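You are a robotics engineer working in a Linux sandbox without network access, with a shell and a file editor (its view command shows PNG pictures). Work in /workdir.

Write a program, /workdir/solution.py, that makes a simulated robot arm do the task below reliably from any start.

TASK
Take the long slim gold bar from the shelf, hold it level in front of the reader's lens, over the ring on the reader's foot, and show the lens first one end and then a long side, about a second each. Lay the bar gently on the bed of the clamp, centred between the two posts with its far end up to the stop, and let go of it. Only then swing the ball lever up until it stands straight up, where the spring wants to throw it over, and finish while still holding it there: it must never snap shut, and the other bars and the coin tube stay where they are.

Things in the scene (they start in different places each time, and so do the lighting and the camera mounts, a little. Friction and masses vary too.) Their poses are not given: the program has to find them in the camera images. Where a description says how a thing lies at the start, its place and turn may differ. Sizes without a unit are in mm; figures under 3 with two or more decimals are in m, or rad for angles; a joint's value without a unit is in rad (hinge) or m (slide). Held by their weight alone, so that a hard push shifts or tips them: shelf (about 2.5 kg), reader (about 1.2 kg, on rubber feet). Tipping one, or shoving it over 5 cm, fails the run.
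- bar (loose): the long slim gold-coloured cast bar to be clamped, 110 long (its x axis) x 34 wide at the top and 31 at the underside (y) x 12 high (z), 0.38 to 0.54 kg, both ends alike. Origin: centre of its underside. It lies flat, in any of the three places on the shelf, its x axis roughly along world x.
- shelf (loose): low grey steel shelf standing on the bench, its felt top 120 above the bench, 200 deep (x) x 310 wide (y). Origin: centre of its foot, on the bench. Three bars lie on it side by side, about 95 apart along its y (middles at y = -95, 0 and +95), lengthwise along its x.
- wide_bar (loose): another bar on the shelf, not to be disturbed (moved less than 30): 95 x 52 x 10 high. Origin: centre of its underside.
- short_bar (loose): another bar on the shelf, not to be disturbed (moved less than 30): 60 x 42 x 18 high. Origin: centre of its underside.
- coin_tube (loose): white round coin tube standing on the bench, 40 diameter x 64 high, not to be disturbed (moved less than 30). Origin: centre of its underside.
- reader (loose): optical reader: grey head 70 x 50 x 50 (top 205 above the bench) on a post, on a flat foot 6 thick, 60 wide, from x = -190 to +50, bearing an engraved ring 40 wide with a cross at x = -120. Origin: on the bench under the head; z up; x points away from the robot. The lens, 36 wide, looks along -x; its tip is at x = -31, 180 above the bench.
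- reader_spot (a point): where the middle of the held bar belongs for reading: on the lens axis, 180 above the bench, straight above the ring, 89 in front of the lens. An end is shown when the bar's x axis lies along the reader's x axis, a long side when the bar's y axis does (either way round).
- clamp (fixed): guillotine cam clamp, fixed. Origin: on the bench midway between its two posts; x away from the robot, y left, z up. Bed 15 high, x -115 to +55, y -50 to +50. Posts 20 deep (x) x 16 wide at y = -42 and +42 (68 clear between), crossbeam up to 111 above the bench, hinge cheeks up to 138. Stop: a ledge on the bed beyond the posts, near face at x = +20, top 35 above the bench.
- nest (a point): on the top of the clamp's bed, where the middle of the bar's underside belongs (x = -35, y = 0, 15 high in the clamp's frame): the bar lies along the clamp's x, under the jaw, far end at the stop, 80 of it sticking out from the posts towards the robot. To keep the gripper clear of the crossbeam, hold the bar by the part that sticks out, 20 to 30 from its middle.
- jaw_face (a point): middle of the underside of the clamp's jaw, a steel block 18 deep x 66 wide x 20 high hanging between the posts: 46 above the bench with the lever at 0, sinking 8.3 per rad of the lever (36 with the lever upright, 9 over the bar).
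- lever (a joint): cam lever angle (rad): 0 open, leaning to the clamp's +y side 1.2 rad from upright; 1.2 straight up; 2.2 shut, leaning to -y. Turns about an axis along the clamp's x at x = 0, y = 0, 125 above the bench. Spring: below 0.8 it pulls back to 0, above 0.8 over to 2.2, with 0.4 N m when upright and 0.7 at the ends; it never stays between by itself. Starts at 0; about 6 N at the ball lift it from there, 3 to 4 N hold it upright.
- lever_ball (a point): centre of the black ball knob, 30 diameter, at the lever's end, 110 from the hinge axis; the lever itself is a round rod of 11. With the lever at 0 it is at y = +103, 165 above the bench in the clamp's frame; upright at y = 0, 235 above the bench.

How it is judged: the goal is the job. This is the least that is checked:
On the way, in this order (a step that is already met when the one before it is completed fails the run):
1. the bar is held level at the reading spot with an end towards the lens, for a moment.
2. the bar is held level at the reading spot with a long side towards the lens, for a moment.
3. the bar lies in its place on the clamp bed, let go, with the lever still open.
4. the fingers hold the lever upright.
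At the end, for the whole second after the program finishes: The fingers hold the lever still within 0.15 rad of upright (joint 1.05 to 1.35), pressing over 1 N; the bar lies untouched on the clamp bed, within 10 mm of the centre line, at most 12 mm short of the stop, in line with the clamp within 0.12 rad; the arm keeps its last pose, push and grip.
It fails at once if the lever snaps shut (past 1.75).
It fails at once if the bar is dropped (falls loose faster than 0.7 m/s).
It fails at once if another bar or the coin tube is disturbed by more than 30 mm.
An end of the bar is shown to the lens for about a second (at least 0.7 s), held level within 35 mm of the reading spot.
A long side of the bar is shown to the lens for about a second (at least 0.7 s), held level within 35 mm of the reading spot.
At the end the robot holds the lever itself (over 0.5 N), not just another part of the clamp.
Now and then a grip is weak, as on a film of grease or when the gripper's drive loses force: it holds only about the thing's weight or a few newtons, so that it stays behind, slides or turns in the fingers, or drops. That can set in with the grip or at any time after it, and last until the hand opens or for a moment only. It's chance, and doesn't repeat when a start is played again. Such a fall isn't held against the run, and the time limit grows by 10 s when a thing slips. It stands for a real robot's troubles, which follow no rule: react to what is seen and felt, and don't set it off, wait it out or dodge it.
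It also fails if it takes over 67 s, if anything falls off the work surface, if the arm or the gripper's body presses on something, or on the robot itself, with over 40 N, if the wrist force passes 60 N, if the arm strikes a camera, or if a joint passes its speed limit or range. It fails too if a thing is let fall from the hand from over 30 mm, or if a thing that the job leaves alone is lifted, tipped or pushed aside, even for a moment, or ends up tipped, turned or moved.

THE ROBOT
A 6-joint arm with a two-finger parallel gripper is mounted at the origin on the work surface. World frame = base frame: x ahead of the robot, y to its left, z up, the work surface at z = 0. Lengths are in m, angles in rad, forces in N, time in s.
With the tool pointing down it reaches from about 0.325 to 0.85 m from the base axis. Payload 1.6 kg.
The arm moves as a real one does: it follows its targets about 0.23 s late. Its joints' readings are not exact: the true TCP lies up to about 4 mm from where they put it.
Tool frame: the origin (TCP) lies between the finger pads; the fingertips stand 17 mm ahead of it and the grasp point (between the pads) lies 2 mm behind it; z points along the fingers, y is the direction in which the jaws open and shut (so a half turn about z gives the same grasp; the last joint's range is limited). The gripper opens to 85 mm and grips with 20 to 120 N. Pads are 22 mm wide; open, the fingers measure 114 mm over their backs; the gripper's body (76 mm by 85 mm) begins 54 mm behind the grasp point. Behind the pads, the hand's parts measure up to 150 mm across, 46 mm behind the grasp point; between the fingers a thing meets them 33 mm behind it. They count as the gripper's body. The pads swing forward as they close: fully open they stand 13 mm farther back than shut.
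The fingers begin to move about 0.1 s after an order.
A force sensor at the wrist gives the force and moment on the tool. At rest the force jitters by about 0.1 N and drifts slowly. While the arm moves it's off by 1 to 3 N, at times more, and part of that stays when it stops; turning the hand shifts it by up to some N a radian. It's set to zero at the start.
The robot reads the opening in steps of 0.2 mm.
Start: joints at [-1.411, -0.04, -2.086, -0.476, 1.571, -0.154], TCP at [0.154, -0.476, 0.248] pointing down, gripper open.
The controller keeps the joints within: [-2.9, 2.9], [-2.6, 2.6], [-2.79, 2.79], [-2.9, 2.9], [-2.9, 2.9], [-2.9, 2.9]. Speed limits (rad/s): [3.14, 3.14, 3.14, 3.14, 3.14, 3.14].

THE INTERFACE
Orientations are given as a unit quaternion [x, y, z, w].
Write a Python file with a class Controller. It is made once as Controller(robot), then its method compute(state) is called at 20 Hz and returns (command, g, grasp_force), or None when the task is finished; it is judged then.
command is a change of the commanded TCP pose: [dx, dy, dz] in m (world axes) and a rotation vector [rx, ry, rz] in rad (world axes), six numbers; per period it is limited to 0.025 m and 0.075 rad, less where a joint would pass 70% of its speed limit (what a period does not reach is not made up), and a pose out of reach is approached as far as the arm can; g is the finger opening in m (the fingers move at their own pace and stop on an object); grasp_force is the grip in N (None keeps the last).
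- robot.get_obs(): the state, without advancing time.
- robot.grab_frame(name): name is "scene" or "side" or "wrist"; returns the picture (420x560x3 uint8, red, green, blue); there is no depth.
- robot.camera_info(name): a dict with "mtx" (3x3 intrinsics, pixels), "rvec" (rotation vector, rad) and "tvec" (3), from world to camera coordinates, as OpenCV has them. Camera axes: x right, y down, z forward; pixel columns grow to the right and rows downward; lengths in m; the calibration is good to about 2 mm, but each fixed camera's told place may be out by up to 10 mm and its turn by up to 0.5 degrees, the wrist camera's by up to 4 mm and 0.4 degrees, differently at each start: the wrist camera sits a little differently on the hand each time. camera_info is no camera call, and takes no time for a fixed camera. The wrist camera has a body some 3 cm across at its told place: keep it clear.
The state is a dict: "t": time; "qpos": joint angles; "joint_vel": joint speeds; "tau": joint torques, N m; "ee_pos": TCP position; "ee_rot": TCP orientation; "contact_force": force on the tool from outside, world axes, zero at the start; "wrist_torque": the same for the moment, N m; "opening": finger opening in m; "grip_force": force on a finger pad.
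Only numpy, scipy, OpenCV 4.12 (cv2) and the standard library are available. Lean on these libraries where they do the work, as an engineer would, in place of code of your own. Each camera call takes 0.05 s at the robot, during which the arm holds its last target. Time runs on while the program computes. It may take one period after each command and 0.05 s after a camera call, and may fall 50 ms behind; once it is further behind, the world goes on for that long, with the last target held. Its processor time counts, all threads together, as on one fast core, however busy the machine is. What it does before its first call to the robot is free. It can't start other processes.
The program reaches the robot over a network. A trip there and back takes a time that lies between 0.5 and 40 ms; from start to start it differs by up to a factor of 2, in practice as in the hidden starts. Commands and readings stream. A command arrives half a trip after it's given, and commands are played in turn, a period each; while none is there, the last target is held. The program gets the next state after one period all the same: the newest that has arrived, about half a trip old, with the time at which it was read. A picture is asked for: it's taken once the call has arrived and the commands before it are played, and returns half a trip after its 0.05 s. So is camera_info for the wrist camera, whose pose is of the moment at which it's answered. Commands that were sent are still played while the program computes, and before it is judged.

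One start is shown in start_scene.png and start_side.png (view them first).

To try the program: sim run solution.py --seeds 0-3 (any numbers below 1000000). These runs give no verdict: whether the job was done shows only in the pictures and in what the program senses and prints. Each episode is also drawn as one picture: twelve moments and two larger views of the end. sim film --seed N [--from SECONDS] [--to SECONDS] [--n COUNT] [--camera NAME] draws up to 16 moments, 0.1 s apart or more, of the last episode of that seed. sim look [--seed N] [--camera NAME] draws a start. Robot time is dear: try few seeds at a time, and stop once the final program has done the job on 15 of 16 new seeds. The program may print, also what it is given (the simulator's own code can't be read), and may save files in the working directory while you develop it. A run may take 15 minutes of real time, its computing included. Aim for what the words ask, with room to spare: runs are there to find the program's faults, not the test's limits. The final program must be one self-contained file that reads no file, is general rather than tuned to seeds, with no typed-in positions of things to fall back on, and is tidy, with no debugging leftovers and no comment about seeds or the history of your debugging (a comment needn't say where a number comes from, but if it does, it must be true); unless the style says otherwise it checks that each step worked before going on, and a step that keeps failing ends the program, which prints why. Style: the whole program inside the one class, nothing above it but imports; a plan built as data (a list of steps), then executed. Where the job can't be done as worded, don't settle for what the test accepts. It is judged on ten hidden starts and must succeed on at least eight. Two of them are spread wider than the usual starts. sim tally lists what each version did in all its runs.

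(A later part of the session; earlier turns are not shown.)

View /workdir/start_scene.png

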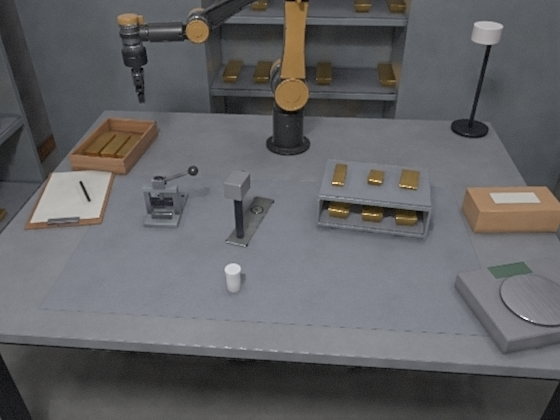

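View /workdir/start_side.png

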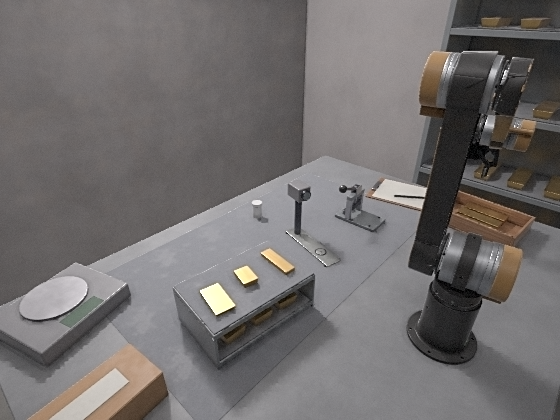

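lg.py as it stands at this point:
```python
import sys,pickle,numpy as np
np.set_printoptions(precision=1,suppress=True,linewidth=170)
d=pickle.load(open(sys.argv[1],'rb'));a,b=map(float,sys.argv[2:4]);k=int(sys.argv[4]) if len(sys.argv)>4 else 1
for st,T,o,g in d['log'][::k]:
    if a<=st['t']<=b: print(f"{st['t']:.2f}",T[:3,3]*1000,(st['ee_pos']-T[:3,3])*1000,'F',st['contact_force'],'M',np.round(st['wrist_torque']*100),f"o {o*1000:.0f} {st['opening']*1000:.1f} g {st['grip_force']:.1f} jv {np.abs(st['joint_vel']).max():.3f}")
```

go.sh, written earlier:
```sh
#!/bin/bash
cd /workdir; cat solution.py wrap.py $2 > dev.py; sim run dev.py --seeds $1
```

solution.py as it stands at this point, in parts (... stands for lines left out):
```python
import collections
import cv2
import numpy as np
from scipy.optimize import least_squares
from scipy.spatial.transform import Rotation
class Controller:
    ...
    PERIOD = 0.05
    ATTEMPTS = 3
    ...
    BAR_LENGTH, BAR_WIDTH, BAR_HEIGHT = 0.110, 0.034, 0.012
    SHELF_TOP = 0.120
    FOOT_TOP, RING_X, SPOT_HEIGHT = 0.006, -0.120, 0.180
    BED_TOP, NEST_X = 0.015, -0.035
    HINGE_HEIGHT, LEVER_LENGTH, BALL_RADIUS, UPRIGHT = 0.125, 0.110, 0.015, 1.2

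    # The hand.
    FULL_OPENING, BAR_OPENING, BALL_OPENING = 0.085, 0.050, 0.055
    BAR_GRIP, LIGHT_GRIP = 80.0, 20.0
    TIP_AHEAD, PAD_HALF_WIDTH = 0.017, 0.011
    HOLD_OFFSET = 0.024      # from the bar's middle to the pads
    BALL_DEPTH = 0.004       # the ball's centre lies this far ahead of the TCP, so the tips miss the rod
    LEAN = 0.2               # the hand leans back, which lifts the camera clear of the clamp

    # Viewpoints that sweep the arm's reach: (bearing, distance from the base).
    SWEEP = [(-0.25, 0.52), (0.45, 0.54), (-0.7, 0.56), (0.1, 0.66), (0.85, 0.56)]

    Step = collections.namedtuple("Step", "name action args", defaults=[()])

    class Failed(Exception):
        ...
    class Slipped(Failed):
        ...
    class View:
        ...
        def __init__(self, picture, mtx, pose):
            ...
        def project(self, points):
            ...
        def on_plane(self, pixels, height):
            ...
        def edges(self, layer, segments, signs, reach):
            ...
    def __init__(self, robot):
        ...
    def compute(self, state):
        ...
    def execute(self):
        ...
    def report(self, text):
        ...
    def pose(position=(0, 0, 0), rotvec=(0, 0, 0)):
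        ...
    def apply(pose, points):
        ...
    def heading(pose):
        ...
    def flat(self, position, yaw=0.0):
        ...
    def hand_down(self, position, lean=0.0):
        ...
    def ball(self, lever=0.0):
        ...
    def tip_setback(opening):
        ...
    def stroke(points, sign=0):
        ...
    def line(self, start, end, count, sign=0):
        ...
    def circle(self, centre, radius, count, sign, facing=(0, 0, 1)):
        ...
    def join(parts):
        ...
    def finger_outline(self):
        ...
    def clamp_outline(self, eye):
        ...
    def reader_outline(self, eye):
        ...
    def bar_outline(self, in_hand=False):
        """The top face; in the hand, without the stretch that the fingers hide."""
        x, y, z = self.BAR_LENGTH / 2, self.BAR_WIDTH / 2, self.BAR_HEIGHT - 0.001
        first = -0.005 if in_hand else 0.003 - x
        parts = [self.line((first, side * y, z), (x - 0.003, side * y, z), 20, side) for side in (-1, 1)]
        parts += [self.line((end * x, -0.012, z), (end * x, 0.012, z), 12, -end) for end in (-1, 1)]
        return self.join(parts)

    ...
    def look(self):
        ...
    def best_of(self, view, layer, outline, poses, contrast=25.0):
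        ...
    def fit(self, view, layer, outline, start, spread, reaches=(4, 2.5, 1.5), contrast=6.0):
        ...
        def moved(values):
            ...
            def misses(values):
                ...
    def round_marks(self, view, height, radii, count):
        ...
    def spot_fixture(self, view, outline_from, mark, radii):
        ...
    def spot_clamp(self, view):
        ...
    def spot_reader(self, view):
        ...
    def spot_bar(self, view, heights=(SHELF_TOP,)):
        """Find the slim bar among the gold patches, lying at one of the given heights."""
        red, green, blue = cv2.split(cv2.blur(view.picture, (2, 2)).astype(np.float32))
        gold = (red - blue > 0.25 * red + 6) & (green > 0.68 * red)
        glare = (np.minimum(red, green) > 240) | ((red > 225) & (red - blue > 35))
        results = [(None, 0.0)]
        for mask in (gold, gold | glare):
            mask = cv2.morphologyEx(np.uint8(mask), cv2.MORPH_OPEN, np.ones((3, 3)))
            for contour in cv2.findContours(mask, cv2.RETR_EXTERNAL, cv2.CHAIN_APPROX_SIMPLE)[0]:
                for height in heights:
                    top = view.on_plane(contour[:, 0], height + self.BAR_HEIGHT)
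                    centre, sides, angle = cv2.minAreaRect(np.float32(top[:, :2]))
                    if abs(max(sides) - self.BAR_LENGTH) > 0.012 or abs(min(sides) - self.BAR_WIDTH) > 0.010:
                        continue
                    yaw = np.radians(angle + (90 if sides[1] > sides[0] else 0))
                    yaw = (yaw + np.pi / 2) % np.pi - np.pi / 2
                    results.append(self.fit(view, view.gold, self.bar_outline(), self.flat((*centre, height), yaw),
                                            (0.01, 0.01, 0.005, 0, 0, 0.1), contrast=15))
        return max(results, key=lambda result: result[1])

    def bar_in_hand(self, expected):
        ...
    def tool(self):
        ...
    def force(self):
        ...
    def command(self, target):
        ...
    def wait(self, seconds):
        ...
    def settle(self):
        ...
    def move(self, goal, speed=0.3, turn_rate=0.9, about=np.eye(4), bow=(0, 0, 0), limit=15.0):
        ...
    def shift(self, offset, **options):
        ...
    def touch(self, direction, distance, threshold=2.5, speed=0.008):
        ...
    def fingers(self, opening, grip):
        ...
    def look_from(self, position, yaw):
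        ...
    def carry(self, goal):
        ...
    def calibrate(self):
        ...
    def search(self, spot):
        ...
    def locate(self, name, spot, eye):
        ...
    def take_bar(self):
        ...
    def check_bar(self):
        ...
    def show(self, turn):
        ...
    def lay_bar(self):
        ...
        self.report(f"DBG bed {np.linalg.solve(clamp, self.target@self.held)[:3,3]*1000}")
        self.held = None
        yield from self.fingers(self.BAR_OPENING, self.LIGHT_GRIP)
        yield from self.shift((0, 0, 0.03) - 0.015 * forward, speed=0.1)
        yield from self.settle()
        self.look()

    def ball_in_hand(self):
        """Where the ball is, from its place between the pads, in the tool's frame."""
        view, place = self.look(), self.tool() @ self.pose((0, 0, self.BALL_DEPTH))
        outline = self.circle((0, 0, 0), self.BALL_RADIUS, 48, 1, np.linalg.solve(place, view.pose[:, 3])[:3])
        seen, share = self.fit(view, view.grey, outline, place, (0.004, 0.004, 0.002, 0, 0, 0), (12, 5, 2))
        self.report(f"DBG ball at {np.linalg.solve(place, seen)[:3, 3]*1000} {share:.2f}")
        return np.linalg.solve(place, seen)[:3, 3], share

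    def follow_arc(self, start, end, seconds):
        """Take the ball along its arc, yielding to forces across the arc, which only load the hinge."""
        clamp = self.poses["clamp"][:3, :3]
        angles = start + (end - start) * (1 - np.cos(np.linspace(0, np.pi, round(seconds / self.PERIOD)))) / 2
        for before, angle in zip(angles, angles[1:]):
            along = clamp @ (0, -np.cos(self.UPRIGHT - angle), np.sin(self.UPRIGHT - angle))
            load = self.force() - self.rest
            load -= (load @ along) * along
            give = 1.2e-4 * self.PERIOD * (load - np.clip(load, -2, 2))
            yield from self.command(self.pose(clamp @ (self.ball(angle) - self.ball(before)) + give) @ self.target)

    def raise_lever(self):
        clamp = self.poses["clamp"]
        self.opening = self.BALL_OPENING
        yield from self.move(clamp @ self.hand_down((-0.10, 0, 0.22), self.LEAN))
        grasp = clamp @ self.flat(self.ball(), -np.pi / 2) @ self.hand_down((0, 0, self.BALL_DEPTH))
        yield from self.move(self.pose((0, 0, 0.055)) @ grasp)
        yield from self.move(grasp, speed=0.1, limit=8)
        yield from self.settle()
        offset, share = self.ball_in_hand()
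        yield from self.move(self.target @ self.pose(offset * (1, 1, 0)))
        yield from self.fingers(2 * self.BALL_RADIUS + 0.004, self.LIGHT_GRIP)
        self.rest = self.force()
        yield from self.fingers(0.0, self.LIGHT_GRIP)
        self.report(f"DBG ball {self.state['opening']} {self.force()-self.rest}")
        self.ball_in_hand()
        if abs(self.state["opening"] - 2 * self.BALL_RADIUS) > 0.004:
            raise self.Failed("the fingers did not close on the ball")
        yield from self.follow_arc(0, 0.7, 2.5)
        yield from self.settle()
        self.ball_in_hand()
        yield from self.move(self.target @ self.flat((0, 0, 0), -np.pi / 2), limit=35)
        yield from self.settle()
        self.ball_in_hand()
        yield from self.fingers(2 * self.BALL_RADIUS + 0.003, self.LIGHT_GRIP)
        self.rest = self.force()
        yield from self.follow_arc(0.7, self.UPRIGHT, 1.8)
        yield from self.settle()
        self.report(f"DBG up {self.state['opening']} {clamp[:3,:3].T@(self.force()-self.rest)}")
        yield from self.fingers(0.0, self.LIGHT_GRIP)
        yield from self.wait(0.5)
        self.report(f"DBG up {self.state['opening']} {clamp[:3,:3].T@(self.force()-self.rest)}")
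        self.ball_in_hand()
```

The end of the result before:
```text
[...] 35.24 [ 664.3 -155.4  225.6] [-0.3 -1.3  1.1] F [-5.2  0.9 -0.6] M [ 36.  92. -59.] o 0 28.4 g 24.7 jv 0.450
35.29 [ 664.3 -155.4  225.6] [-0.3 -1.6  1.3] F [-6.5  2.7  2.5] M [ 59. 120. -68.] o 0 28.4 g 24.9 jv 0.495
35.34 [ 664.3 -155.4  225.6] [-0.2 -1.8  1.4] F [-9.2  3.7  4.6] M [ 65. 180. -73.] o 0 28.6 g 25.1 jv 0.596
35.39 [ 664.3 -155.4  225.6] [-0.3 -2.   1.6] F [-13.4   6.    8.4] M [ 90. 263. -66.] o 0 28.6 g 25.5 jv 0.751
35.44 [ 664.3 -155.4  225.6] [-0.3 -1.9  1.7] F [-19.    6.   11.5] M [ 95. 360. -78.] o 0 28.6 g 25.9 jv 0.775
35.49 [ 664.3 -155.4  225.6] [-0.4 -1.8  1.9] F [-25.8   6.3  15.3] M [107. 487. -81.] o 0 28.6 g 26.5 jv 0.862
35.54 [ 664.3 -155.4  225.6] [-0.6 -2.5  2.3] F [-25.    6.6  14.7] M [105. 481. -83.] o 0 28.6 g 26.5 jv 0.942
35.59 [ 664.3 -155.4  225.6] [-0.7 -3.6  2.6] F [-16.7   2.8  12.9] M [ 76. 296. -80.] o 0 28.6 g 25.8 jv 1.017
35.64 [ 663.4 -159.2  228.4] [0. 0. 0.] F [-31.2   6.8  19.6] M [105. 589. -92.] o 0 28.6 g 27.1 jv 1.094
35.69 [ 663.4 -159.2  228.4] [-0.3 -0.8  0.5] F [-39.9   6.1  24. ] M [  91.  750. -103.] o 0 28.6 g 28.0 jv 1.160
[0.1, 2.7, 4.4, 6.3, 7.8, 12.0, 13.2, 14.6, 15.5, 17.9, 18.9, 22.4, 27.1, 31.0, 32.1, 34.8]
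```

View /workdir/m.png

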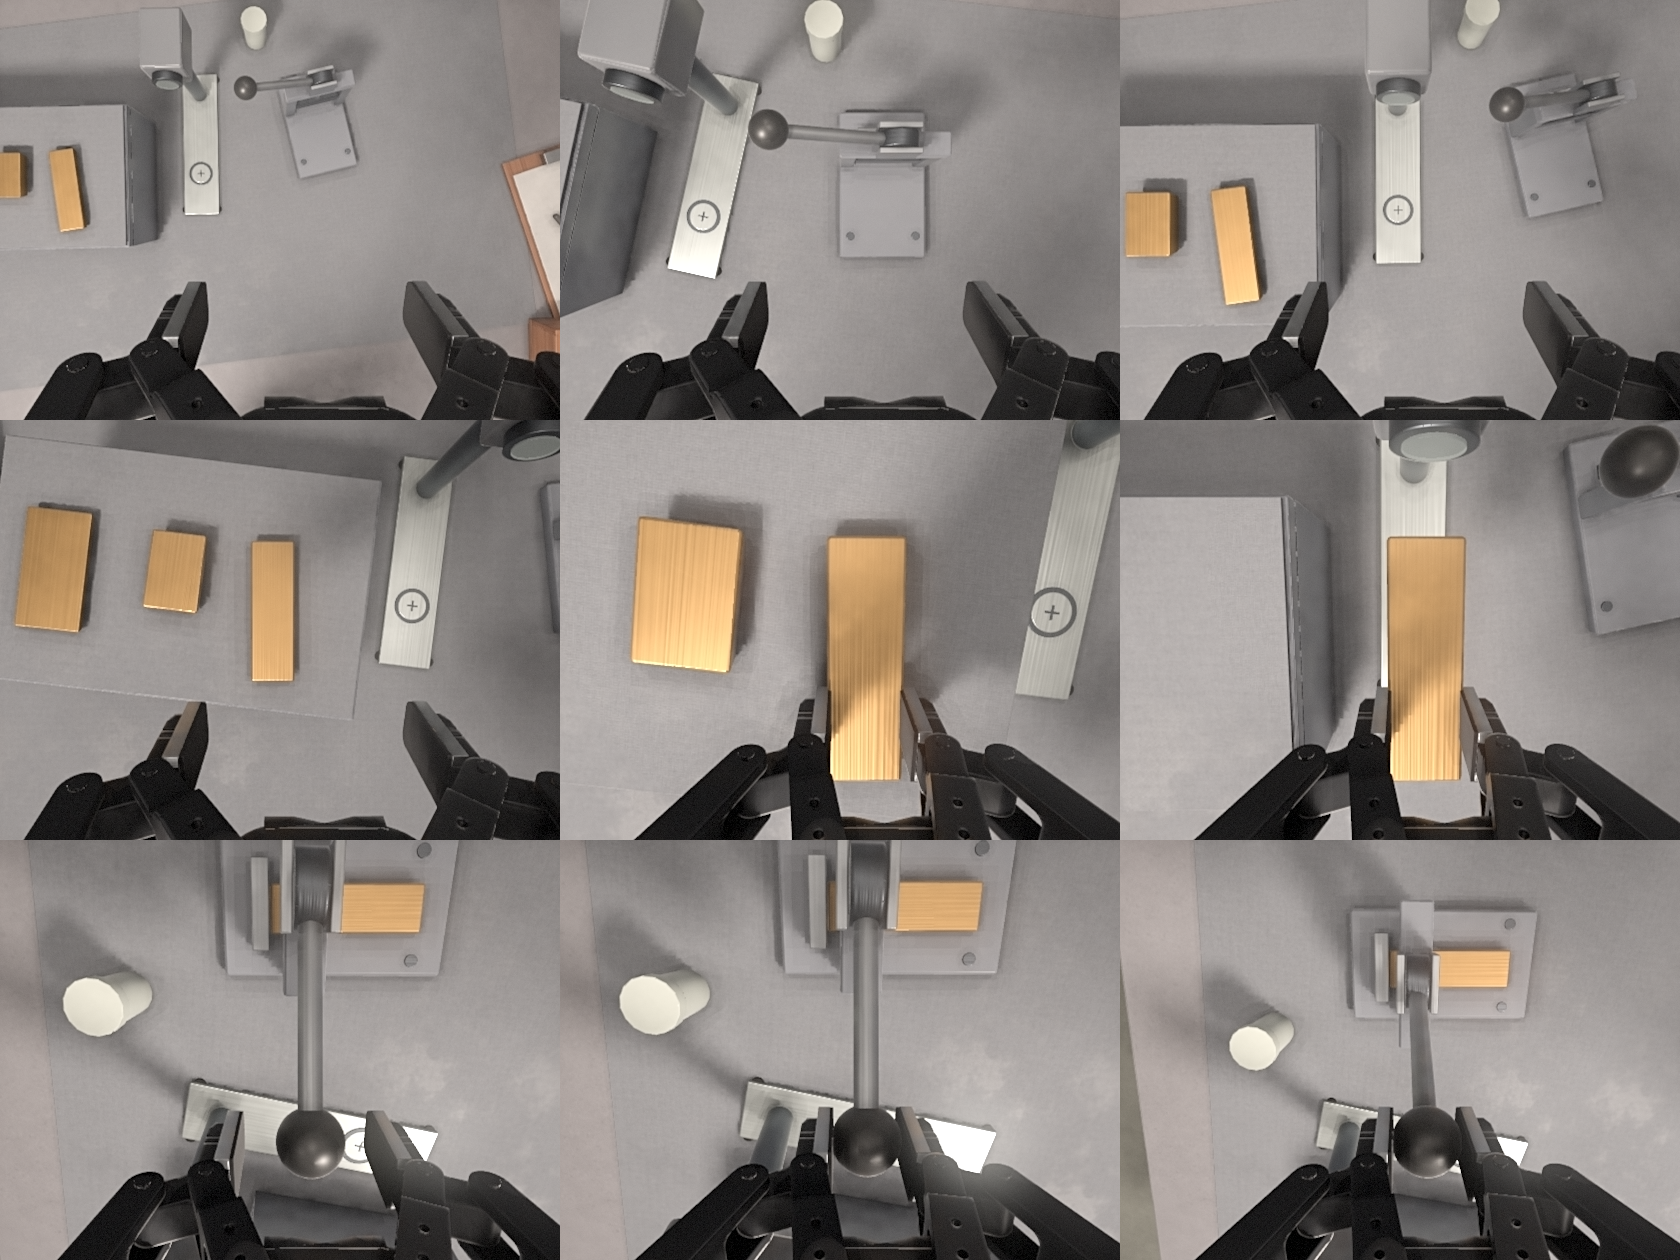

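```bash
cd /workdir; python3 - <<'E'
s=open('solution.py').read()
a=s.index("    def ball_in_hand(")
s=s[:a]+'''    def ball_in_hand(self):
        """Where the ball is in the tool's frame, and how clearly it is seen there."""
        view, tool = self.look(), self.tool()
        outline = self.circle((0, 0, 0), self.BALL_RADIUS, 48, 1, self.mount[:3, 3])
        seen, share = self.fit(view, view.grey, outline, tool, (0.004, 0.004, 0.002, 0, 0, 0), (12, 5, 2))
        self.report(f"DBG ball at {np.linalg.solve(tool, seen)[:3, 3]*1000} {share:.2f}")
        return np.linalg.solve(tool, seen)[:3, 3], share

    def lever_travel(self, lever):
        """The direction in which the ball moves, in the clamp's frame."""
        return np.array([0, -np.cos(self.UPRIGHT - lever), np.sin(self.UPRIGHT - lever)])

    def lever_grasp(self, lever):
        """The hand on the ball. The jaws turn with the lever, halfway between the hinge axis and the
        ball's travel: nothing slides, a pad backs the ball, and the hand keeps off the reader's side."""
        jaws = self.lever_travel(lever) + (1, 0, 0)
        fingers = np.array([jaws[2], 0, -jaws[0]])
        turn = Rotation.align_vectors([-jaws, fingers], [(0, 1, 0), (0, 0, 1)], weights=[np.inf, 1])[0]
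        return self.poses["clamp"] @ self.pose(self.ball(lever), turn.as_rotvec())

    def raise_lever(self):
        clamp = self.poses["clamp"]
        self.opening = self.BALL_OPENING
        yield from self.move(clamp @ self.hand_down((-0.10, 0, 0.21), self.LEAN))
        grasp = self.lever_grasp(0.0)
        yield from self.move(grasp @ self.pose((0, 0, -0.06)))
        yield from self.move(grasp, speed=0.1, limit=8)
        yield from self.settle()
        offset, share = self.ball_in_hand()
        yield from self.move(self.target @ self.pose(offset * (1, 1, 0)))
        yield from self.fingers(2 * self.BALL_RADIUS + 0.004, self.LIGHT_GRIP)
        rest = self.force()
        yield from self.fingers(0.0, self.LIGHT_GRIP)
        self.report(f"DBG ball {self.state['opening']} {self.force()-rest}")
        self.ball_in_hand()
        if abs(self.state["opening"] - 2 * self.BALL_RADIUS) > 0.004:
            raise self.Failed("the fingers did not close on the ball")
        drift = (self.target - grasp)[:3, 3]
        for phase in np.clip(np.arange(0, 5.5, self.PERIOD) / 4.5, 0, 1):
            lever = self.UPRIGHT * (1 - np.cos(np.pi * phase)) / 2
            along = clamp[:3, :3] @ self.lever_travel(lever)
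            load = self.force() - rest
            load -= (load @ along) * along
            drift += 1e-4 * self.PERIOD * (load - np.clip(load, -2, 2))
            yield from self.command(self.pose(drift) @ self.lever_grasp(lever))
        self.report(f"DBG up {self.state['opening']} {clamp[:3,:3].T@(self.force()-rest)} {drift*1000}")
        self.ball_in_hand()
'''
s=s.replace("    BALL_DEPTH = 0.004       # the ball's centre lies this far ahead of the TCP, so the tips miss the rod\n","")
s=s.replace("(0.01, 0.01, 0.005, 0, 0, 0.1), contrast=15","(0.01, 0.01, 0, 0, 0, 0.1), contrast=15")
s=s.replace("x, y, z = self.BAR_LENGTH / 2, self.BAR_WIDTH / 2, self.BAR_HEIGHT - 0.001","x, y, z = self.BAR_LENGTH / 2 + 0.0003, self.BAR_WIDTH / 2 + 0.0003, self.BAR_HEIGHT")
open('solution.py','w').write(s)
E
./go.sh 0-3
```

```text
seed 0: ran (39.98 s, 0.56 s of it while the program computed)
  peaks (forces smoothed over 0.04 s; joint_speed as a share of its limit): {'wrist_N': 22.7, 'joint_speed': 0.68}
  printed:
      0.1 s  DBG cal [-2.20318479  2.12990937 -1.3013619 ] 1.0
      0.2 s  done: calibrate the wrist camera
      4.4 s  DBG clamp [ 0.53592878 -0.26968817  0.        ] 0.061 0.94 [-0.50555152 -2.60811711  0.        ]
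      4.4 s  done: find the clamp
      6.4 s  DBG reader [0.56938501 0.04479504 0.        ] -0.232 1.00 [0.59671634 0.47722541 0.        ]
      6.4 s  done: find the reader
      8.2 s  DBG bar [0.46539182 0.30175226 0.12      ] -0.239 1.00 [-1.17182962 -0.70405876  0.        ]
     10.6 s  DBG touch [ 0.          0.         -1.05126071]
     11.7 s  DBG hand [ 0.4 -0.3 -1.4] [-0.     0.031 -0.002] 1.00 o 0.0301 g 81 F [-1.9 -0.9  1.7]
     12.8 s  DBG hand [-0.1 -0.4 -3.1] [ 0.     0.052 -0.003] 0.95 o 0.0301 g 81 F [-0.9 -0.2 -5. ]
     12.8 s  done: take the bar
     14.6 s  DBG hand [-0.1 -0.3 -4.1] [-0.     0.079 -0.006] 0.98 o 0.0301 g 81 F [-0.9 -0.3 -4.9]
     15.5 s  DBG hand [-0.1 -0.3 -4.1] [ 0.     0.077 -0.007] 0.98 o 0.0301 g 81 F [-0.9 -0.3 -5. ]
     15.5 s  done: show an end
     17.9 s  DBG hand [ 0.1 -0.4 -5. ] [-0.     0.062 -0.005] 0.91 o 0.0301 g 81 F [ 0.2 -0.1 -5.1]
     18.8 s  DBG hand [ 0.1 -0.4 -5. ] [ 0.     0.062 -0.005] 0.89 o 0.0301 g 81 F [ 0.2 -0.1 -5.1]
     18.8 s  done: show a long side
     22.5 s  DBG hand [-0.1 -0.1 -2.6] [ 0.     0.031 -0.002] 0.98 o 0.0301 g 81 F [-1.  -0.3 -4.8]
     24.8 s  DBG stop [-3.56259076e+01 -5.54095626e-14  2.10000000e+01]
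     26.4 s  DBG bed [-3.71259076e+01 -5.54095626e-14  1.67790716e+01]
     27.9 s  done: lay the bar in the clamp
     32.0 s  DBG ball at [-0.39761807  0.1140623   1.55698066] 0.85
     33.1 s  DBG ball 0.02856 [ 2.32095758 -0.70224406  2.85874968]
     33.1 s  DBG ball at [0.26280955 0.61622654 1.19389104] 0.75
     38.6 s  DBG up 0.02856 [-5.12667406 -2.3926063  -8.3986986 ] [-0.4631691   0.57784263  0.12696098]
     38.7 s  DBG ball at [-1.44056792  0.63632877  2.27581218] 0.79
     38.7 s  done: raise the lever
    /workdir/d/r_213900_547_980.pkl
seed 1: ran (39.21 s, 0.62 s of it while the program computed)
  peaks (forces smoothed over 0.04 s; joint_speed as a share of its limit): {'wrist_N': 18.03, 'joint_speed': 0.57}
  printed:
      0.1 s  DBG cal [-1.71015223 -1.78138169 -0.73623109] 1.0
      0.2 s  done: calibrate the wrist camera
      4.5 s  DBG clamp [ 0.67202086 -0.20860758  0.        ] 0.115 0.93 [-0.45247982 -0.71898907  0.        ]
      4.5 s  done: find the clamp
      6.4 s  DBG reader [ 0.70077077 -0.01690628  0.        ] -0.107 0.95 [0.14509429 0.82988866 0.        ]
      6.4 s  done: find the reader
      8.0 s  DBG bar [0.56605808 0.15216873 0.12      ] 0.015 0.98 [-1.32278632 -0.57991081  0.        ]
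     10.4 s  DBG touch [ 0.          0.         -0.94523739]
     11.5 s  DBG hand [ 0.1  0.1 -2.1] [ 0.     0.039 -0.01 ] 1.00 o 0.0301 g 81 F [0.2 0.6 1. ]
     12.6 s  DBG hand [ 0.  -0.4 -3.8] [-0.     0.084 -0.004] 1.00 o 0.0301 g 80 F [ 0.1  0.9 -5. ]
     12.6 s  done: take the bar
     14.0 s  DBG hand [-0.1 -0.5 -4.6] [ 0.     0.102 -0.002] 1.00 o 0.0301 g 80 F [ 0.2  1.  -5.1]
     14.9 s  DBG hand [-0.1 -0.5 -4.6] [-0.     0.102 -0.002] 1.00 o 0.0301 g 80 F [ 0.2  0.9 -5.2]
     14.9 s  done: show an end
     17.3 s  DBG hand [-0.1 -0.4 -4.3] [-0.     0.082 -0.003] 0.88 o 0.0301 g 80 F [-0.2  0.1 -5.2]
     18.3 s  DBG hand [-0.1 -0.5 -4.2] [ 0.     0.08  -0.002] 0.88 o 0.0301 g 80 F [-0.2  0.1 -5.1]
     18.3 s  done: show a long side
     21.8 s  DBG hand [ 0.1 -0.3 -3.4] [-0.     0.06  -0.002] 1.00 o 0.0301 g 80 F [ 0.2  0.9 -5. ]
     24.1 s  DBG stop [-3.57505904e+01  5.51429640e-14  2.10000000e+01]
     25.6 s  DBG bed [-3.72505904e+01  5.51429640e-14  1.69146863e+01]
     27.0 s  done: lay the bar in the clamp
     31.1 s  DBG ball at [-2.22238328 -0.13086511  2.59646673] 0.88
     32.2 s  DBG ball 0.02856 [ 4.11312944 -0.73779534  1.08664456]
     32.3 s  DBG ball at [-0.09377492  0.51861537  2.5061664 ] 0.73
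     37.8 s  DBG up 0.02856 [-4.96203244 -1.706004   -6.01408601] [-0.11299992  1.99286591  0.10194296]
     37.8 s  DBG ball at [0.92000773 0.28960502 0.51171289] 0.83
     37.8 s  done: raise the lever
    /workdir/d/r_213897_546_952.pkl
seed 2: ran (41.76 s, 0.61 s of it while the program computed)
  peaks (forces smoothed over 0.04 s; joint_speed as a share of its limit): {'wrist_N': 19.77, 'joint_speed': 0.55}
  printed:
      0.1 s  DBG cal [-3.06591669  1.41056526  0.00984027] 0.9807692307692307
      0.2 s  done: calibrate the wrist camera
      4.5 s  DBG clamp [ 0.65943231 -0.26377113  0.        ] -0.091 0.81 [-0.64073606 -0.07209433  0.        ]
      4.5 s  done: find the clamp
      6.1 s  DBG reader [ 0.69938708 -0.0830781   0.        ] -0.080 1.00 [-0.66236271  0.14526818  0.        ]
      6.1 s  done: find the reader
      9.9 s  DBG bar [0.55740594 0.35987733 0.12      ] -0.247 0.72 [-2.83360445  1.72383215  0.        ]
     12.2 s  DBG touch [ 0.          0.         -0.61714065]
     13.3 s  DBG hand [ 0.  -0.3 -0.7] [-0.    -0.022  0.008] 1.00 o 0.0301 g 81 F [-0.3  0.1  1.2]
     14.4 s  DBG hand [-0.1 -0.2 -2.3] [-0.     0.016  0.005] 1.00 o 0.0301 g 81 F [ 0.1  0.1 -4.1]
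     14.4 s  done: take the bar
     16.9 s  DBG hand [-0.  -0.3 -4.4] [ 0.     0.096 -0.013] 1.00 o 0.0301 g 81 F [-0.   0.1 -3.7]
     17.9 s  DBG hand [-0.  -0.3 -4.4] [ 0.     0.096 -0.013] 0.98 o 0.0301 g 81 F [-0.1  0.2 -4. ]
     17.9 s  done: show an end
     20.2 s  DBG hand [-0.  -0.6 -5. ] [0.    0.081 0.   ] 0.98 o 0.0301 g 81 F [-0.1  0.1 -4.1]
     21.2 s  DBG hand [-0.  -0.6 -5. ] [-0.    0.08  0.  ] 0.98 o 0.0301 g 81 F [-0.2 -0.1 -4.1]
     21.2 s  done: show a long side
     24.5 s  DBG hand [-0.1 -0.4 -3.3] [-0.     0.066 -0.011] 0.89 o 0.0301 g 81 F [ 0.   0.1 -3.6]
     26.7 s  DBG stop [-3.56680435e+01  3.59326142e-13  2.10000000e+01]
     28.3 s  DBG bed [-3.71680435e+01  3.86966615e-13  1.63947742e+01]
     29.7 s  done: lay the bar in the clamp
     33.8 s  DBG ball at [-2.93056378  0.48577649  2.18925306] 0.83
     34.8 s  DBG ball 0.02856 [ 3.69672228 -0.91433462  1.86575617]
     34.9 s  DBG ball at [0.97779164 0.61896036 1.02947187] 0.71
     40.4 s  DBG up 0.02856 [-4.92170332 -1.44271426 -6.9436579 ] [0.32555955 2.99030104 0.43765223]
     40.5 s  DBG ball at [-0.39651808  0.31207968  2.41001315] 0.73
     40.5 s  done: raise the lever
    /workdir/d/r_213906_545_161.pkl
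seed 3: ran (47.29 s, 0.57 s of it while the program computed)
  peaks (forces smoothed over 0.04 s; joint_speed as a share of its limit): {'wrist_N': 13.09, 'joint_speed': 0.56}
  printed:
      0.1 s  DBG cal [ 0.22313811  1.00579548 -1.74998487] 1.0
      0.2 s  done: calibrate the wrist camera
      4.4 s  DBG clamp [ 0.65892377 -0.25542594  0.        ] 0.194 0.88 [-0.72249954 -1.3669262   0.        ]
      4.4 s  done: find the clamp
      6.3 s  DBG reader [ 0.6502465 -0.0733046  0.       ] -0.246 1.00 [0.46340685 0.46133144 0.        ]
      6.3 s  done: find the reader
     14.9 s  DBG bar [0.48956575 0.35525603 0.12      ] -0.253 1.00 [-1.10659487 -1.72898391  0.        ]
     17.3 s  DBG touch [ 0.          0.         -0.63542474]
     18.3 s  DBG hand [ 0.9 -0.7 -3.2] [0.    0.033 0.001] 0.97 o 0.0301 g 81 F [-0.2 -0.   0.7]
     19.5 s  DBG hand [ 0.9 -0.6 -4.3] [-0.     0.071 -0.003] 1.00 o 0.0301 g 80 F [-0.2 -0.1 -4. ]
     19.5 s  done: take the bar
     22.0 s  DBG hand [ 0.9 -0.6 -4.5] [ 0.     0.075 -0.002] 1.00 o 0.0301 g 80 F [-0.1  0.2 -4. ]
     23.0 s  DBG hand [ 0.9 -0.6 -4.5] [ 0.     0.073 -0.002] 1.00 o 0.0301 g 80 F [-0.2  0.2 -3.9]
     23.0 s  done: show an end
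     25.3 s  DBG hand [ 0.8 -0.5 -3.6] [-0.     0.133 -0.01 ] 0.91 o 0.0301 g 80 F [-0.1  0.2 -3.9]
     26.3 s  DBG hand [ 0.8 -0.5 -3.6] [-0.     0.133 -0.01 ] 0.91 o 0.0301 g 80 F [-0.1  0.1 -4. ]
     26.3 s  done: show a long side
     30.1 s  DBG hand [ 1.1 -0.7 -3.3] [0.    0.052 0.003] 1.00 o 0.0301 g 80 F [-0.1 -0.  -3.7]
     32.2 s  DBG stop [-3.62027725e+01 -3.26803137e-13  2.10000000e+01]
     33.8 s  DBG bed [-3.77027725e+01 -3.26803137e-13  1.69869113e+01]
     35.2 s  done: lay the bar in the clamp
     39.3 s  DBG ball at [-2.17679667  0.19354053  2.74195015] 0.90
     40.4 s  DBG ball 0.02856 [ 9.34637647 -2.18143826  2.36616753]
     40.4 s  DBG ball at [0.26762293 0.67483977 1.88475268] 0.60
     45.9 s  DBG up 0.02856 [-4.27302089 -2.29948283 -1.967145  ] [ 0.03811595  2.09458927 -0.44145601]
     46.0 s  DBG ball at [0.0586502  0.41541812 2.08528304] 0.75
     46.0 s  done: raise the lever
    /workdir/d/r_213910_544_789.pkl
seed 0 drawn, picture: /workdir/pics/film_17_0.png
seed 1 drawn, picture: /workdir/pics/film_17_1.png
seed 2 drawn, picture: /workdir/pics/film_17_2.png
seed 3 drawn, picture: /workdir/pics/film_17_3.png
4 run
```

View /workdir/pics/film_17_3.png

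```bash
cd /workdir; python3 lg.py d/r_213900_547_980.pkl 32.5 39 3; python3 -c "
import pickle,cv2,numpy as np
from solution import Controller as C
rows=[]
for f,r in (('d/r_213910_544_789.pkl',(3,4,7)),('d/r_213906_545_161.pkl',(4,5,6))):
  d=pickle.load(open(f,'rb'))
  P=[p[1][:,:,::-1] for p in d['pics']]; print([round(p[0],1) for p in d['pics']])
  rows.append(np.hstack([P[i] for i in r]))
  if '789' in f: rows.append(np.hstack([P[i] for i in (10,12,14)]))
cv2.imwrite('m.png',np.vstack(rows))"
```

View /workdir/m.png

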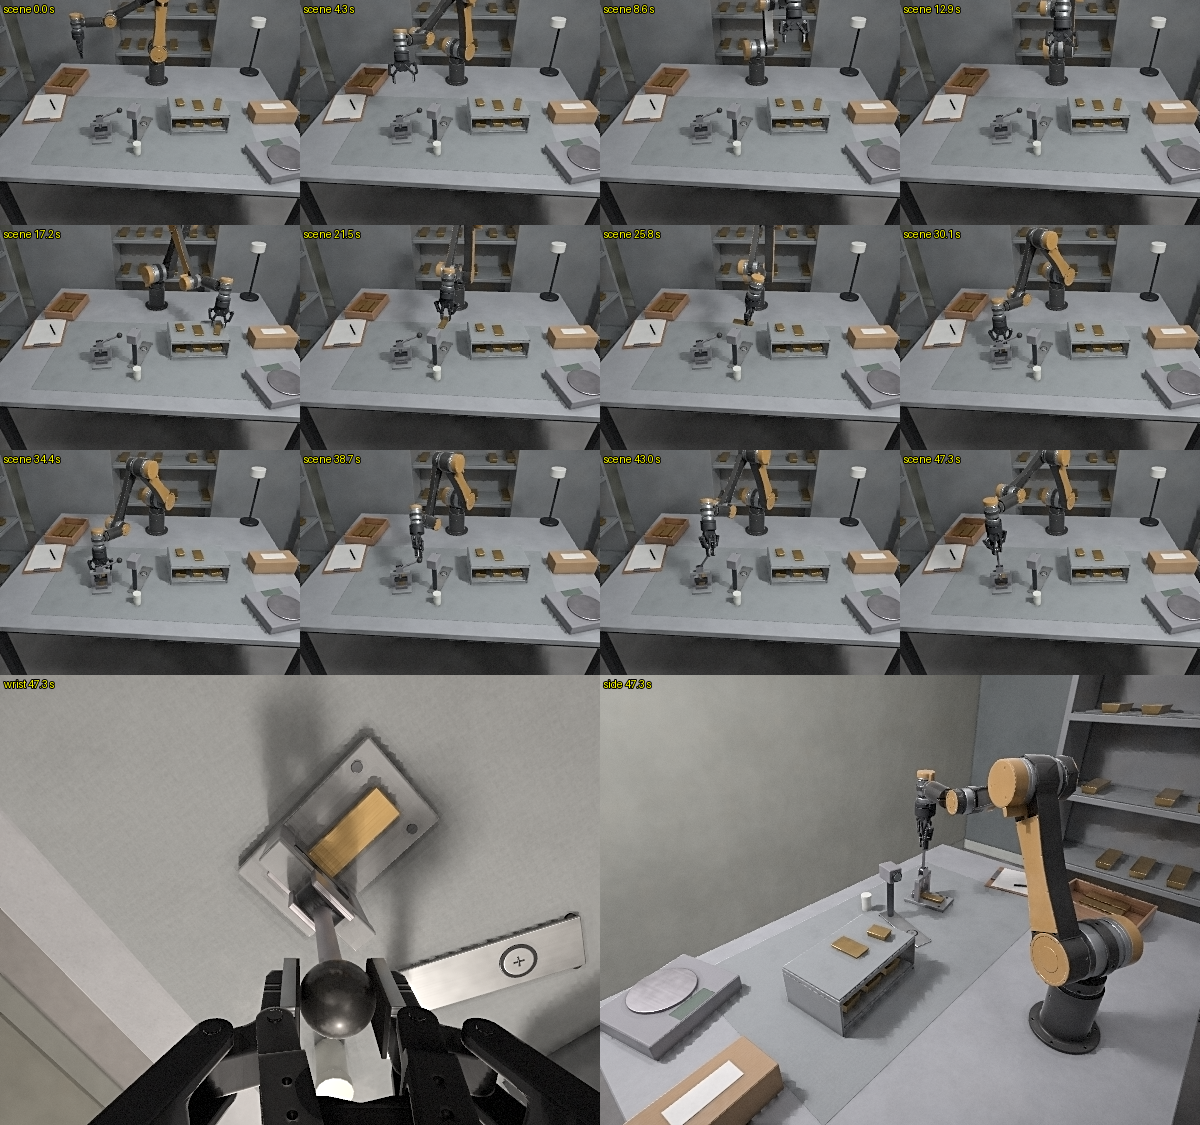

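```text
32.62 [ 529.7 -166.9  164.9] [ 0.1 -0.1  0.6] F [ 0.3 -0.2  0.6] M [-3. 44. -0.] o 34 33.9 g 0.0 jv 0.002
32.77 [ 529.7 -166.9  164.9] [ 0.1 -0.1  0.6] F [ 0.4 -0.1  0.6] M [-3. 44. -0.] o 0 33.9 g 0.0 jv 0.001
32.92 [ 529.7 -166.9  164.9] [ 0.3 -0.2  1.1] F [ 2.6 -1.   3.7] M [-13. -28. -16.] o 0 28.6 g 24.8 jv 0.004
33.07 [ 529.7 -166.9  164.9] [ 0.3 -0.2  1.1] F [ 2.6 -0.8  3.5] M [ -8. -19. -12.] o 0 28.6 g 24.8 jv 0.002
33.27 [ 529.7 -167.1  165.2] [ 0.3 -0.1  0.7] F [ 2.7 -0.8  3.5] M [ -7. -19. -12.] o 0 28.6 g 24.8 jv 0.001
33.42 [ 529.7 -167.5  166.2] [ 0.3  0.3 -0.3] F [ 2.  -1.   6.5] M [-11. -46. -14.] o 0 28.6 g 25.0 jv 0.015
33.58 [ 529.8 -168.2  167.8] [ 0.3  1.  -1.9] F [ 1.1 -0.3  5.4] M [ -5. -26.  -4.] o 0 28.6 g 25.0 jv 0.051
33.73 [ 529.9 -169.1  170.1] [ 0.1  1.9 -4.1] F [ 5.8 -0.2 -0.4] M [-21. -34.   6.] o 0 28.6 g 24.5 jv 0.097
33.88 [ 530.  -170.5  173. ] [-0.1  2.9 -5.9] F [ 8.7 -0.4 -3.5] M [-30. -38.  14.] o 0 28.6 g 24.2 jv 0.115
34.02 [ 530.2 -172.2  176.3] [-0.2  3.7 -7. ] F [ 7.  -0.9 -3.4] M [-36. -23.  12.] o 0 28.6 g 24.3 jv 0.158
34.17 [ 530.4 -174.3  180.1] [-0.3  4.7 -8.2] F [ 8.1 -2.4 -4.3] M [-58. -39.  -0.] o 0 28.6 g 24.2 jv 0.199
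34.33 [ 530.7 -176.8  184.3] [-0.6  5.9 -9.3] F [11.8 -2.5 -5.3] M [-63. -78.  -6.] o 0 28.6 g 24.1 jv 0.244
34.48 [ 531.  -179.9  188.7] [ -0.7   7.1 -10.1] F [ 9.6 -0.9 -4.2] M [-42. -57.  12.] o 0 28.6 g 24.2 jv 0.292
34.62 [ 531.3 -183.3  193.3] [ -0.9   8.3 -10.8] F [ 6.6 -0.1 -4.1] M [-24. -28.  23.] o 0 28.6 g 24.3 jv 0.342
34.77 [ 531.6 -187.3  198.1] [ -1.    9.7 -11.5] F [ 4.7  1.3 -3.8] M [-4.  9. 28.] o 0 28.6 g 24.3 jv 0.393
34.92 [ 531.9 -191.7  202.7] [ -1.   11.1 -11.8] F [ 1.3  3.4 -2.9] M [34. 39. 49.] o 0 28.6 g 24.5 jv 0.441
35.08 [ 532.2 -196.6  207.3] [ -1.1  12.5 -11.9] F [-1.4  5.  -1.4] M [72. 69. 69.] o 0 28.6 g 24.7 jv 0.487
35.23 [ 532.4 -201.8  211.7] [ -1.   13.7 -11.7] F [-6.   7.5  1.7] M [113. 107.  90.] o 0 28.6 g 25.1 jv 0.527
35.38 [ 532.7 -207.3  215.8] [ -1.   14.6 -11.3] F [-9.7  9.9  4.4] M [153. 146. 107.] o 0 28.6 g 25.5 jv 0.565
35.52 [ 532.9 -213.1  219.7] [ -0.8  15.3 -10.6] F [-13.7  11.    8. ] M [186. 184. 117.] o 0 28.6 g 25.9 jv 0.595
35.67 [ 533.  -219.   223.1] [-0.6 15.4 -9.6] F [-15.1  11.    9.6] M [188. 201. 109.] o 0 28.6 g 26.1 jv 0.617
35.83 [ 533.2 -224.9  226.2] [-0.4 15.2 -8.5] F [-15.1  10.6  10.7] M [184. 197.  94.] o 0 28.6 g 26.2 jv 0.621
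35.98 [ 533.4 -230.9  228.7] [-0.4 14.5 -7.3] F [-12.8   8.5  11.2] M [165. 172.  74.] o 0 28.6 g 26.1 jv 0.622
36.12 [ 533.6 -236.7  230.9] [-0.4 13.4 -6.1] F [-7.8  6.2  9.2] M [125. 105.  48.] o 0 28.6 g 25.8 jv 0.608
36.27 [ 533.9 -242.2  232.5] [-0.5 12.4 -5. ] F [-4.7  4.2  8.2] M [93. 63. 31.] o 0 28.6 g 25.7 jv 0.585
36.42 [ 534.2 -247.5  233.8] [-0.6 11.5 -4.2] F [-3.2  2.7  6.8] M [63. 41. 17.] o 0 28.6 g 25.6 jv 0.554
36.58 [ 534.5 -252.3  234.7] [-0.8 10.7 -3.4] F [ 3.5 -0.2  0.4] M [  9. -39.   3.] o 0 28.6 g 25.1 jv 0.527
36.73 [ 534.8 -256.6  235.2] [-1.1 10.2 -2.8] F [ 6.5 -1.7 -3.4] M [-17. -87.  -4.] o 0 28.6 g 24.9 jv 0.466
36.88 [ 535.1 -260.3  235.6] [-1.2  9.1 -2.3] F [ 4.7 -1.9 -2.3] M [-15. -69.  -2.] o 0 28.6 g 24.9 jv 0.415
37.02 [ 535.3 -263.4  235.8] [-1.3  7.9 -1.8] F [ 4.4 -1.9 -1.8] M [-16. -51.  -1.] o 0 28.6 g 25.0 jv 0.360
37.17 [ 535.5 -265.9  235.9] [-1.4  6.4 -1.5] F [ 3.8 -2.3 -1.6] M [-17. -54.  -0.] o 0 28.6 g 25.0 jv 0.301
37.33 [ 535.6 -267.7  235.9] [-1.4  4.5 -1.2] F [ 3.8 -2.  -3.5] M [-12. -45.   1.] o 0 28.6 g 24.9 jv 0.243
37.48 [ 535.7 -268.7  235.8] [-1.4  2.5 -1. ] F [ 2.5 -2.2 -5.6] M [ -9. -28.   1.] o 0 28.6 g 24.7 jv 0.182
37.62 [ 535.7 -269.1  235.8] [-1.3  1.  -0.8] F [ 1.4 -2.3 -7.4] M [ -8. -14.   1.] o 0 28.6 g 24.6 jv 0.116
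37.77 [ 535.7 -269.1  235.7] [-1.2  0.1 -0.7] F [-1.6 -2.7 -7.9] M [-21.  36.   1.] o 0 28.6 g 24.6 jv 0.054
37.92 [ 535.7 -269.1  235.6] [-1.1 -0.3 -0.6] F [-4.2 -2.8 -8.7] M [-23.  81.   2.] o 0 28.6 g 24.5 jv 0.017
38.08 [ 535.6 -269.1  235.5] [-1.1 -0.5 -0.5] F [-4.7 -2.7 -8.5] M [-24.  88.   3.] o 0 28.6 g 24.5 jv 0.003
38.23 [ 535.6 -269.1  235.4] [-1.  -0.5 -0.4] F [-4.8 -2.7 -8.1] M [-24.  91.   2.] o 0 28.6 g 24.5 jv 0.001
38.38 [ 535.5 -269.1  235.3] [-1.  -0.5 -0.3] F [-4.7 -2.8 -8. ] M [-22.  90.   2.] o 0 28.6 g 24.6 jv 0.002
38.52 [ 535.5 -269.1  235.2] [-0.9 -0.5 -0.2] F [-4.6 -2.7 -7.8] M [-23.  89.   3.] o 0 28.6 g 24.6 jv 0.002
[0.1, 2.7, 4.4, 6.3, 8.2, 10.7, 12.9, 14.9, 18.3, 19.5, 22.0, 23.0, 25.3, 26.3, 30.1, 35.2, 39.3, 40.4, 46.0]
[0.1, 2.7, 4.5, 6.1, 8.1, 9.9, 13.3, 14.4, 16.9, 17.9, 20.2, 21.2, 24.5, 29.7, 33.8, 34.9, 40.5]
```

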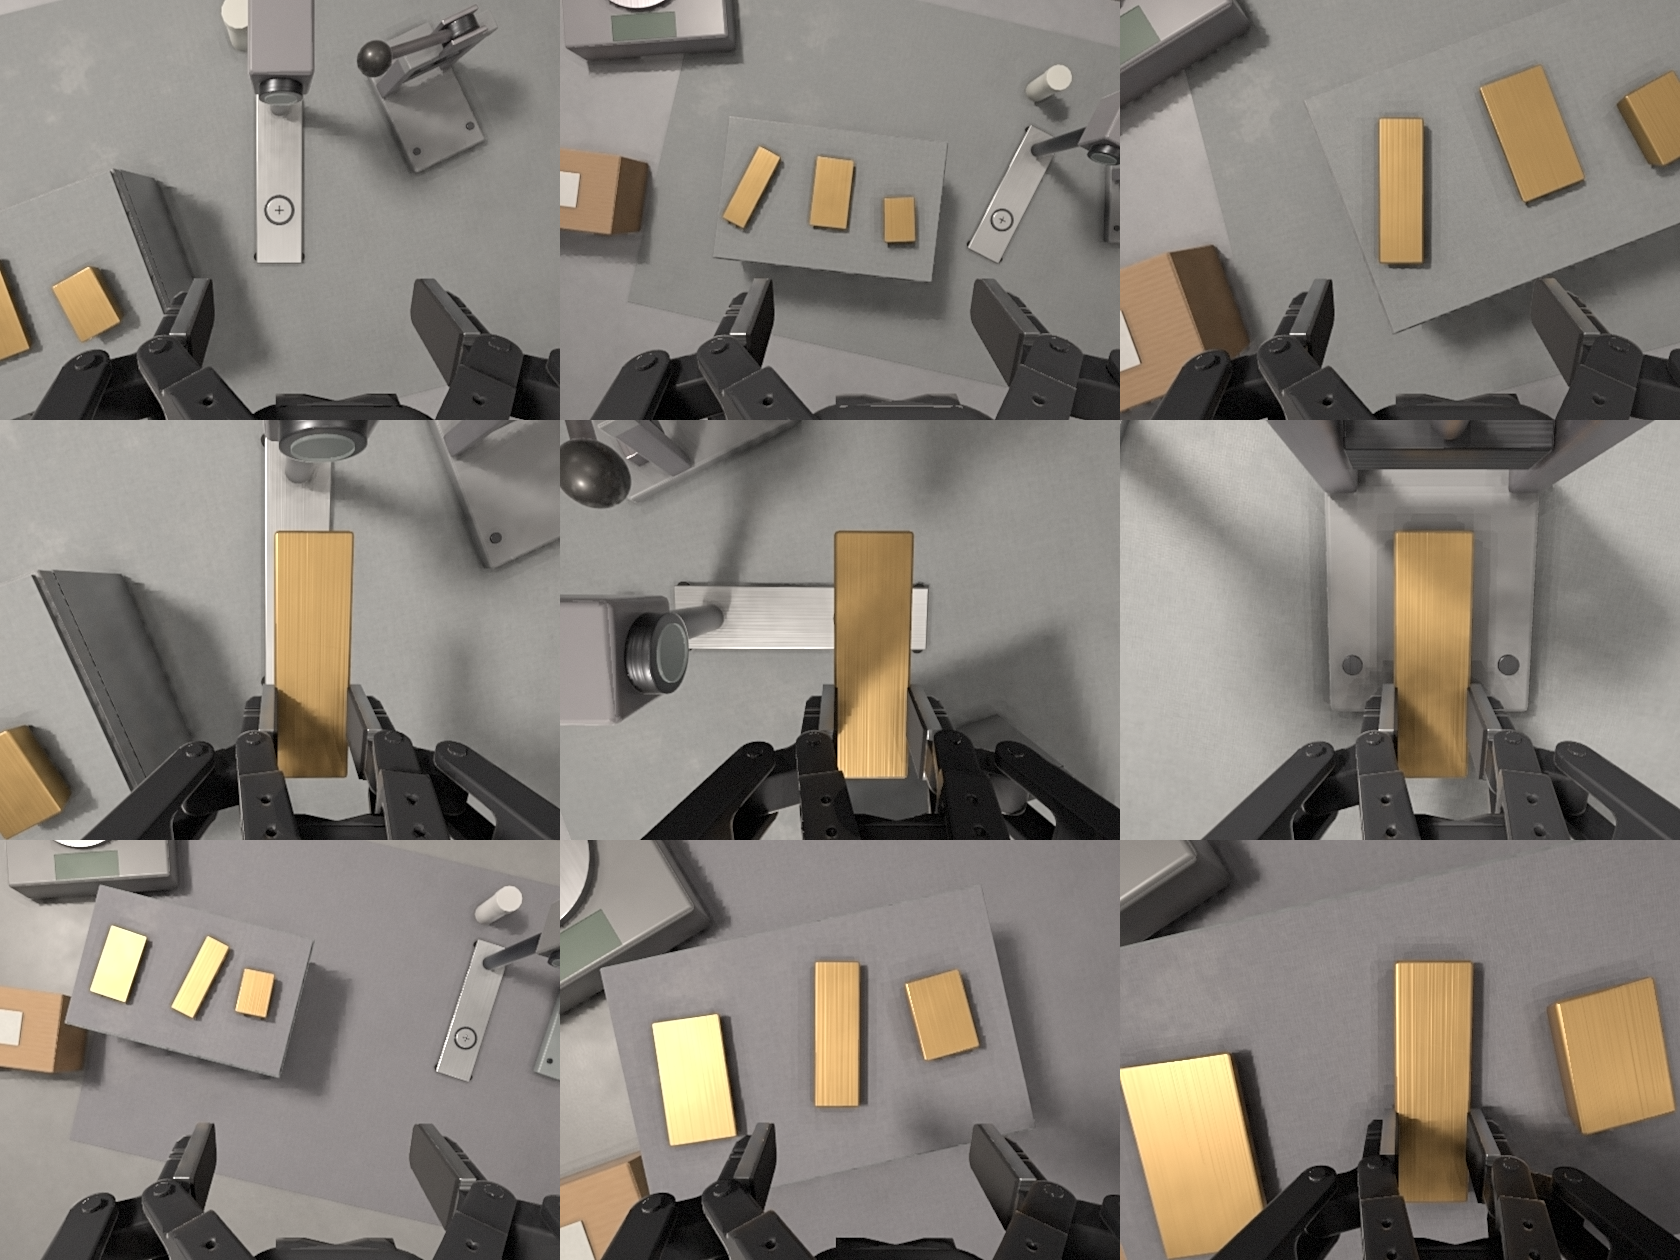

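```bash
cd /workdir; cat > t3.py <<'E'
import cv2,numpy as np,pickle,glob
from solution import Controller as C
np.set_printoptions(precision=1,suppress=True,linewidth=170)
c=C(None)
def layers(pic):
    r,g,b=cv2.split(cv2.GaussianBlur(pic.astype(np.float32),(0,0),.7)); gl=np.maximum(np.minimum(r,g)-210,0)
    return dict(norm=255*(r-b)/(r+b+20)+.8*gl, lin=r-b+.8*gl, lin0=r-b, mid=(r-b)*255/(r+b+150)+.5*gl)
def outl(e,first,ends):
    x,y,z=.055+e,.017+e,.012
    p=[c.line((first,s*y,z),(x-.003,s*y,z),20,s) for s in(-1,1)]+[c.line((k*x,-.012,z),(k*x,.012,z),12,-k) for k in ends]
    return c.join(p)
for f in sorted(glob.glob('d/r_2139*')+glob.glob('d/r_21389*')):
    d=pickle.load(open(f,'rb')); print(f)
    for name in ('norm','lin','lin0','mid'):
        Z=[];S=[]
        for t,pic,K,pose,tool,held,o in d['pics']:
            v=c.View(pic,K,pose); L=layers(pic)[name]
            if held is not None:
                p,s=c.fit(v,L,outl(0,-.005,(1,)),tool@held,(.01,.002,.01,0,0,.02),(6,3,2),12)
                Z.append(np.linalg.solve(tool@held,p)[2,3]*1000)
            elif 2<t<15:
                uv=v.project(d['poses']['bar'][:3,3])
                if 30<uv[0]<530 and 30<uv[1]<280:
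                    p,s=c.fit(v,L,outl(0,-.052,(1,-1)),d['poses']['bar'],(.01,.01,.01,0,0,.1),contrast=12)
                    S.append((round(float(p[2,3])*1000-120,1),round(float(s),2)))
        print(name,np.array(Z),S)
d=pickle.load(open('d/r_213910_544_789.pkl','rb'));t,pic,K,pose,*_=d['pics'][4]; v=c.View(pic,K,pose); print(c.spot_bar(v))
red, green, blue = cv2.split(cv2.blur(pic, (2, 2)).astype(np.float32))
gold = (red - blue > 0.25 * red + 6) & (green > 0.68 * red)
for k in cv2.findContours(np.uint8(gold),0,2)[0]:
    if cv2.contourArea(k)>200: print(np.array(cv2.minAreaRect(np.float32(v.on_plane(k[:,0],.132)[:,:2]))[1])*1000)
for f in sorted(glob.glob('d/r_2139*')+glob.glob('d/r_21389*')):
    d=pickle.load(open(f,'rb')); V=np.array([np.r_[s[0]['t'],np.abs(s[0]['joint_vel'])] for s in d['log']]); print(V[V[:,1:].max(1).argmax()])
E
python3 t3.py
```

```text
d/r_213897_546_952.pkl
norm [-0.6 -3.9 -5.1 -5.1 -4.7 -4.7 -2.5] [(21.3, 0.94), (10.0, 0.98), (3.9, 1.0)]
lin [-5.7 -5.8 -7.1 -7.2 -7.6 -7.7 -6.3] [(0.8, 1.0), (-3.0, 1.0), (-2.8, 1.0)]
lin0 [-5.7 -5.8 -6.7 -6.8 -6.2 -6.2 -6.3] [(0.8, 1.0), (0.0, 1.0), (-2.8, 1.0)]
mid [-2.4 -4.2 -5.2 -5.2 -5.  -5.1 -3.2] [(18.8, 0.97), (8.6, 0.98), (2.9, 1.0)]
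d/r_213900_547_980.pkl
norm [ 0.3 -2.3 -3.9 -3.9 -4.7 -4.5 -0.9] [(2.5, 0.94), (4.7, 1.0)]
lin [-6.  -6.3 -7.  -6.8 -7.3 -7.3 -6.1] [(-2.3, 0.98), (-3.1, 1.0)]
lin0 [-6.  -6.3 -7.  -6.8 -6.8 -6.8 -5.4] [(2.8, 0.94), (-3.0, 1.0)]
mid [-1.4 -3.1 -4.3 -4.2 -5.  -5.  -1.7] [(1.8, 0.92), (3.2, 1.0)]
d/r_213906_545_161.pkl
norm [ 2.5 -0.1 -3.9 -3.9 -4.7 -4.7 -2.1] [(17.3, 1.0), (1.6, 0.66)]
lin [-3.9 -6.7 -6.2 -6.3 -6.2 -6.1 -6.1] [(-14.7, 0.78), (-3.3, 1.0)]
lin0 [ -3.8  -3.8 -12.6 -11.9  -6.1  -6.1 -12.3] [(7.9, 1.0), (-3.3, 1.0)]
mid [ 1.1 -0.9 -4.1 -4.1 -4.8 -4.8 -1. ] [(-0.3, 1.0), (1.2, 0.72)]
d/r_213910_544_789.pkl
norm [-1.7 -3.8 -4.3 -4.2 -5.5 -5.5 -2. ] [(17.2, 0.77), (2.8, 0.97)]
lin [-6.8 -7.2 -7.4 -7.5 -8.1 -8.  -6.2] [(-4.3, 1.0), (-3.9, 1.0)]
lin0 [-6.8 -7.2 -6.8 -6.7 -8.1 -8.  -6.2] [(-4.3, 1.0), (-3.9, 1.0)]
mid [-2.6 -4.2 -4.4 -4.4 -5.6 -5.6 -3.4] [(15.0, 1.0), (1.5, 1.0)]
(array([[ 1. ,  0.2,  0. ,  0.5],
       [-0.2,  1. ,  0. ,  0.4],
       [ 0. ,  0. ,  1. ,  0.1],
       [ 0. ,  0. ,  0. ,  1. ]]), np.float64(0.375))
[63.8 43.4]
[96.8 54.1]
[108.  120.4]
[ 37.2 113.4]
[19.5  0.5  0.   0.1  0.3  0.3  1.8]
[20.1  0.8  0.   0.2  0.4  0.3  2.1]
[22.3  0.4  0.   0.1  0.3  0.3  1.7]
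[27.6  0.4  0.1  0.   0.2  0.3  1.8]
```

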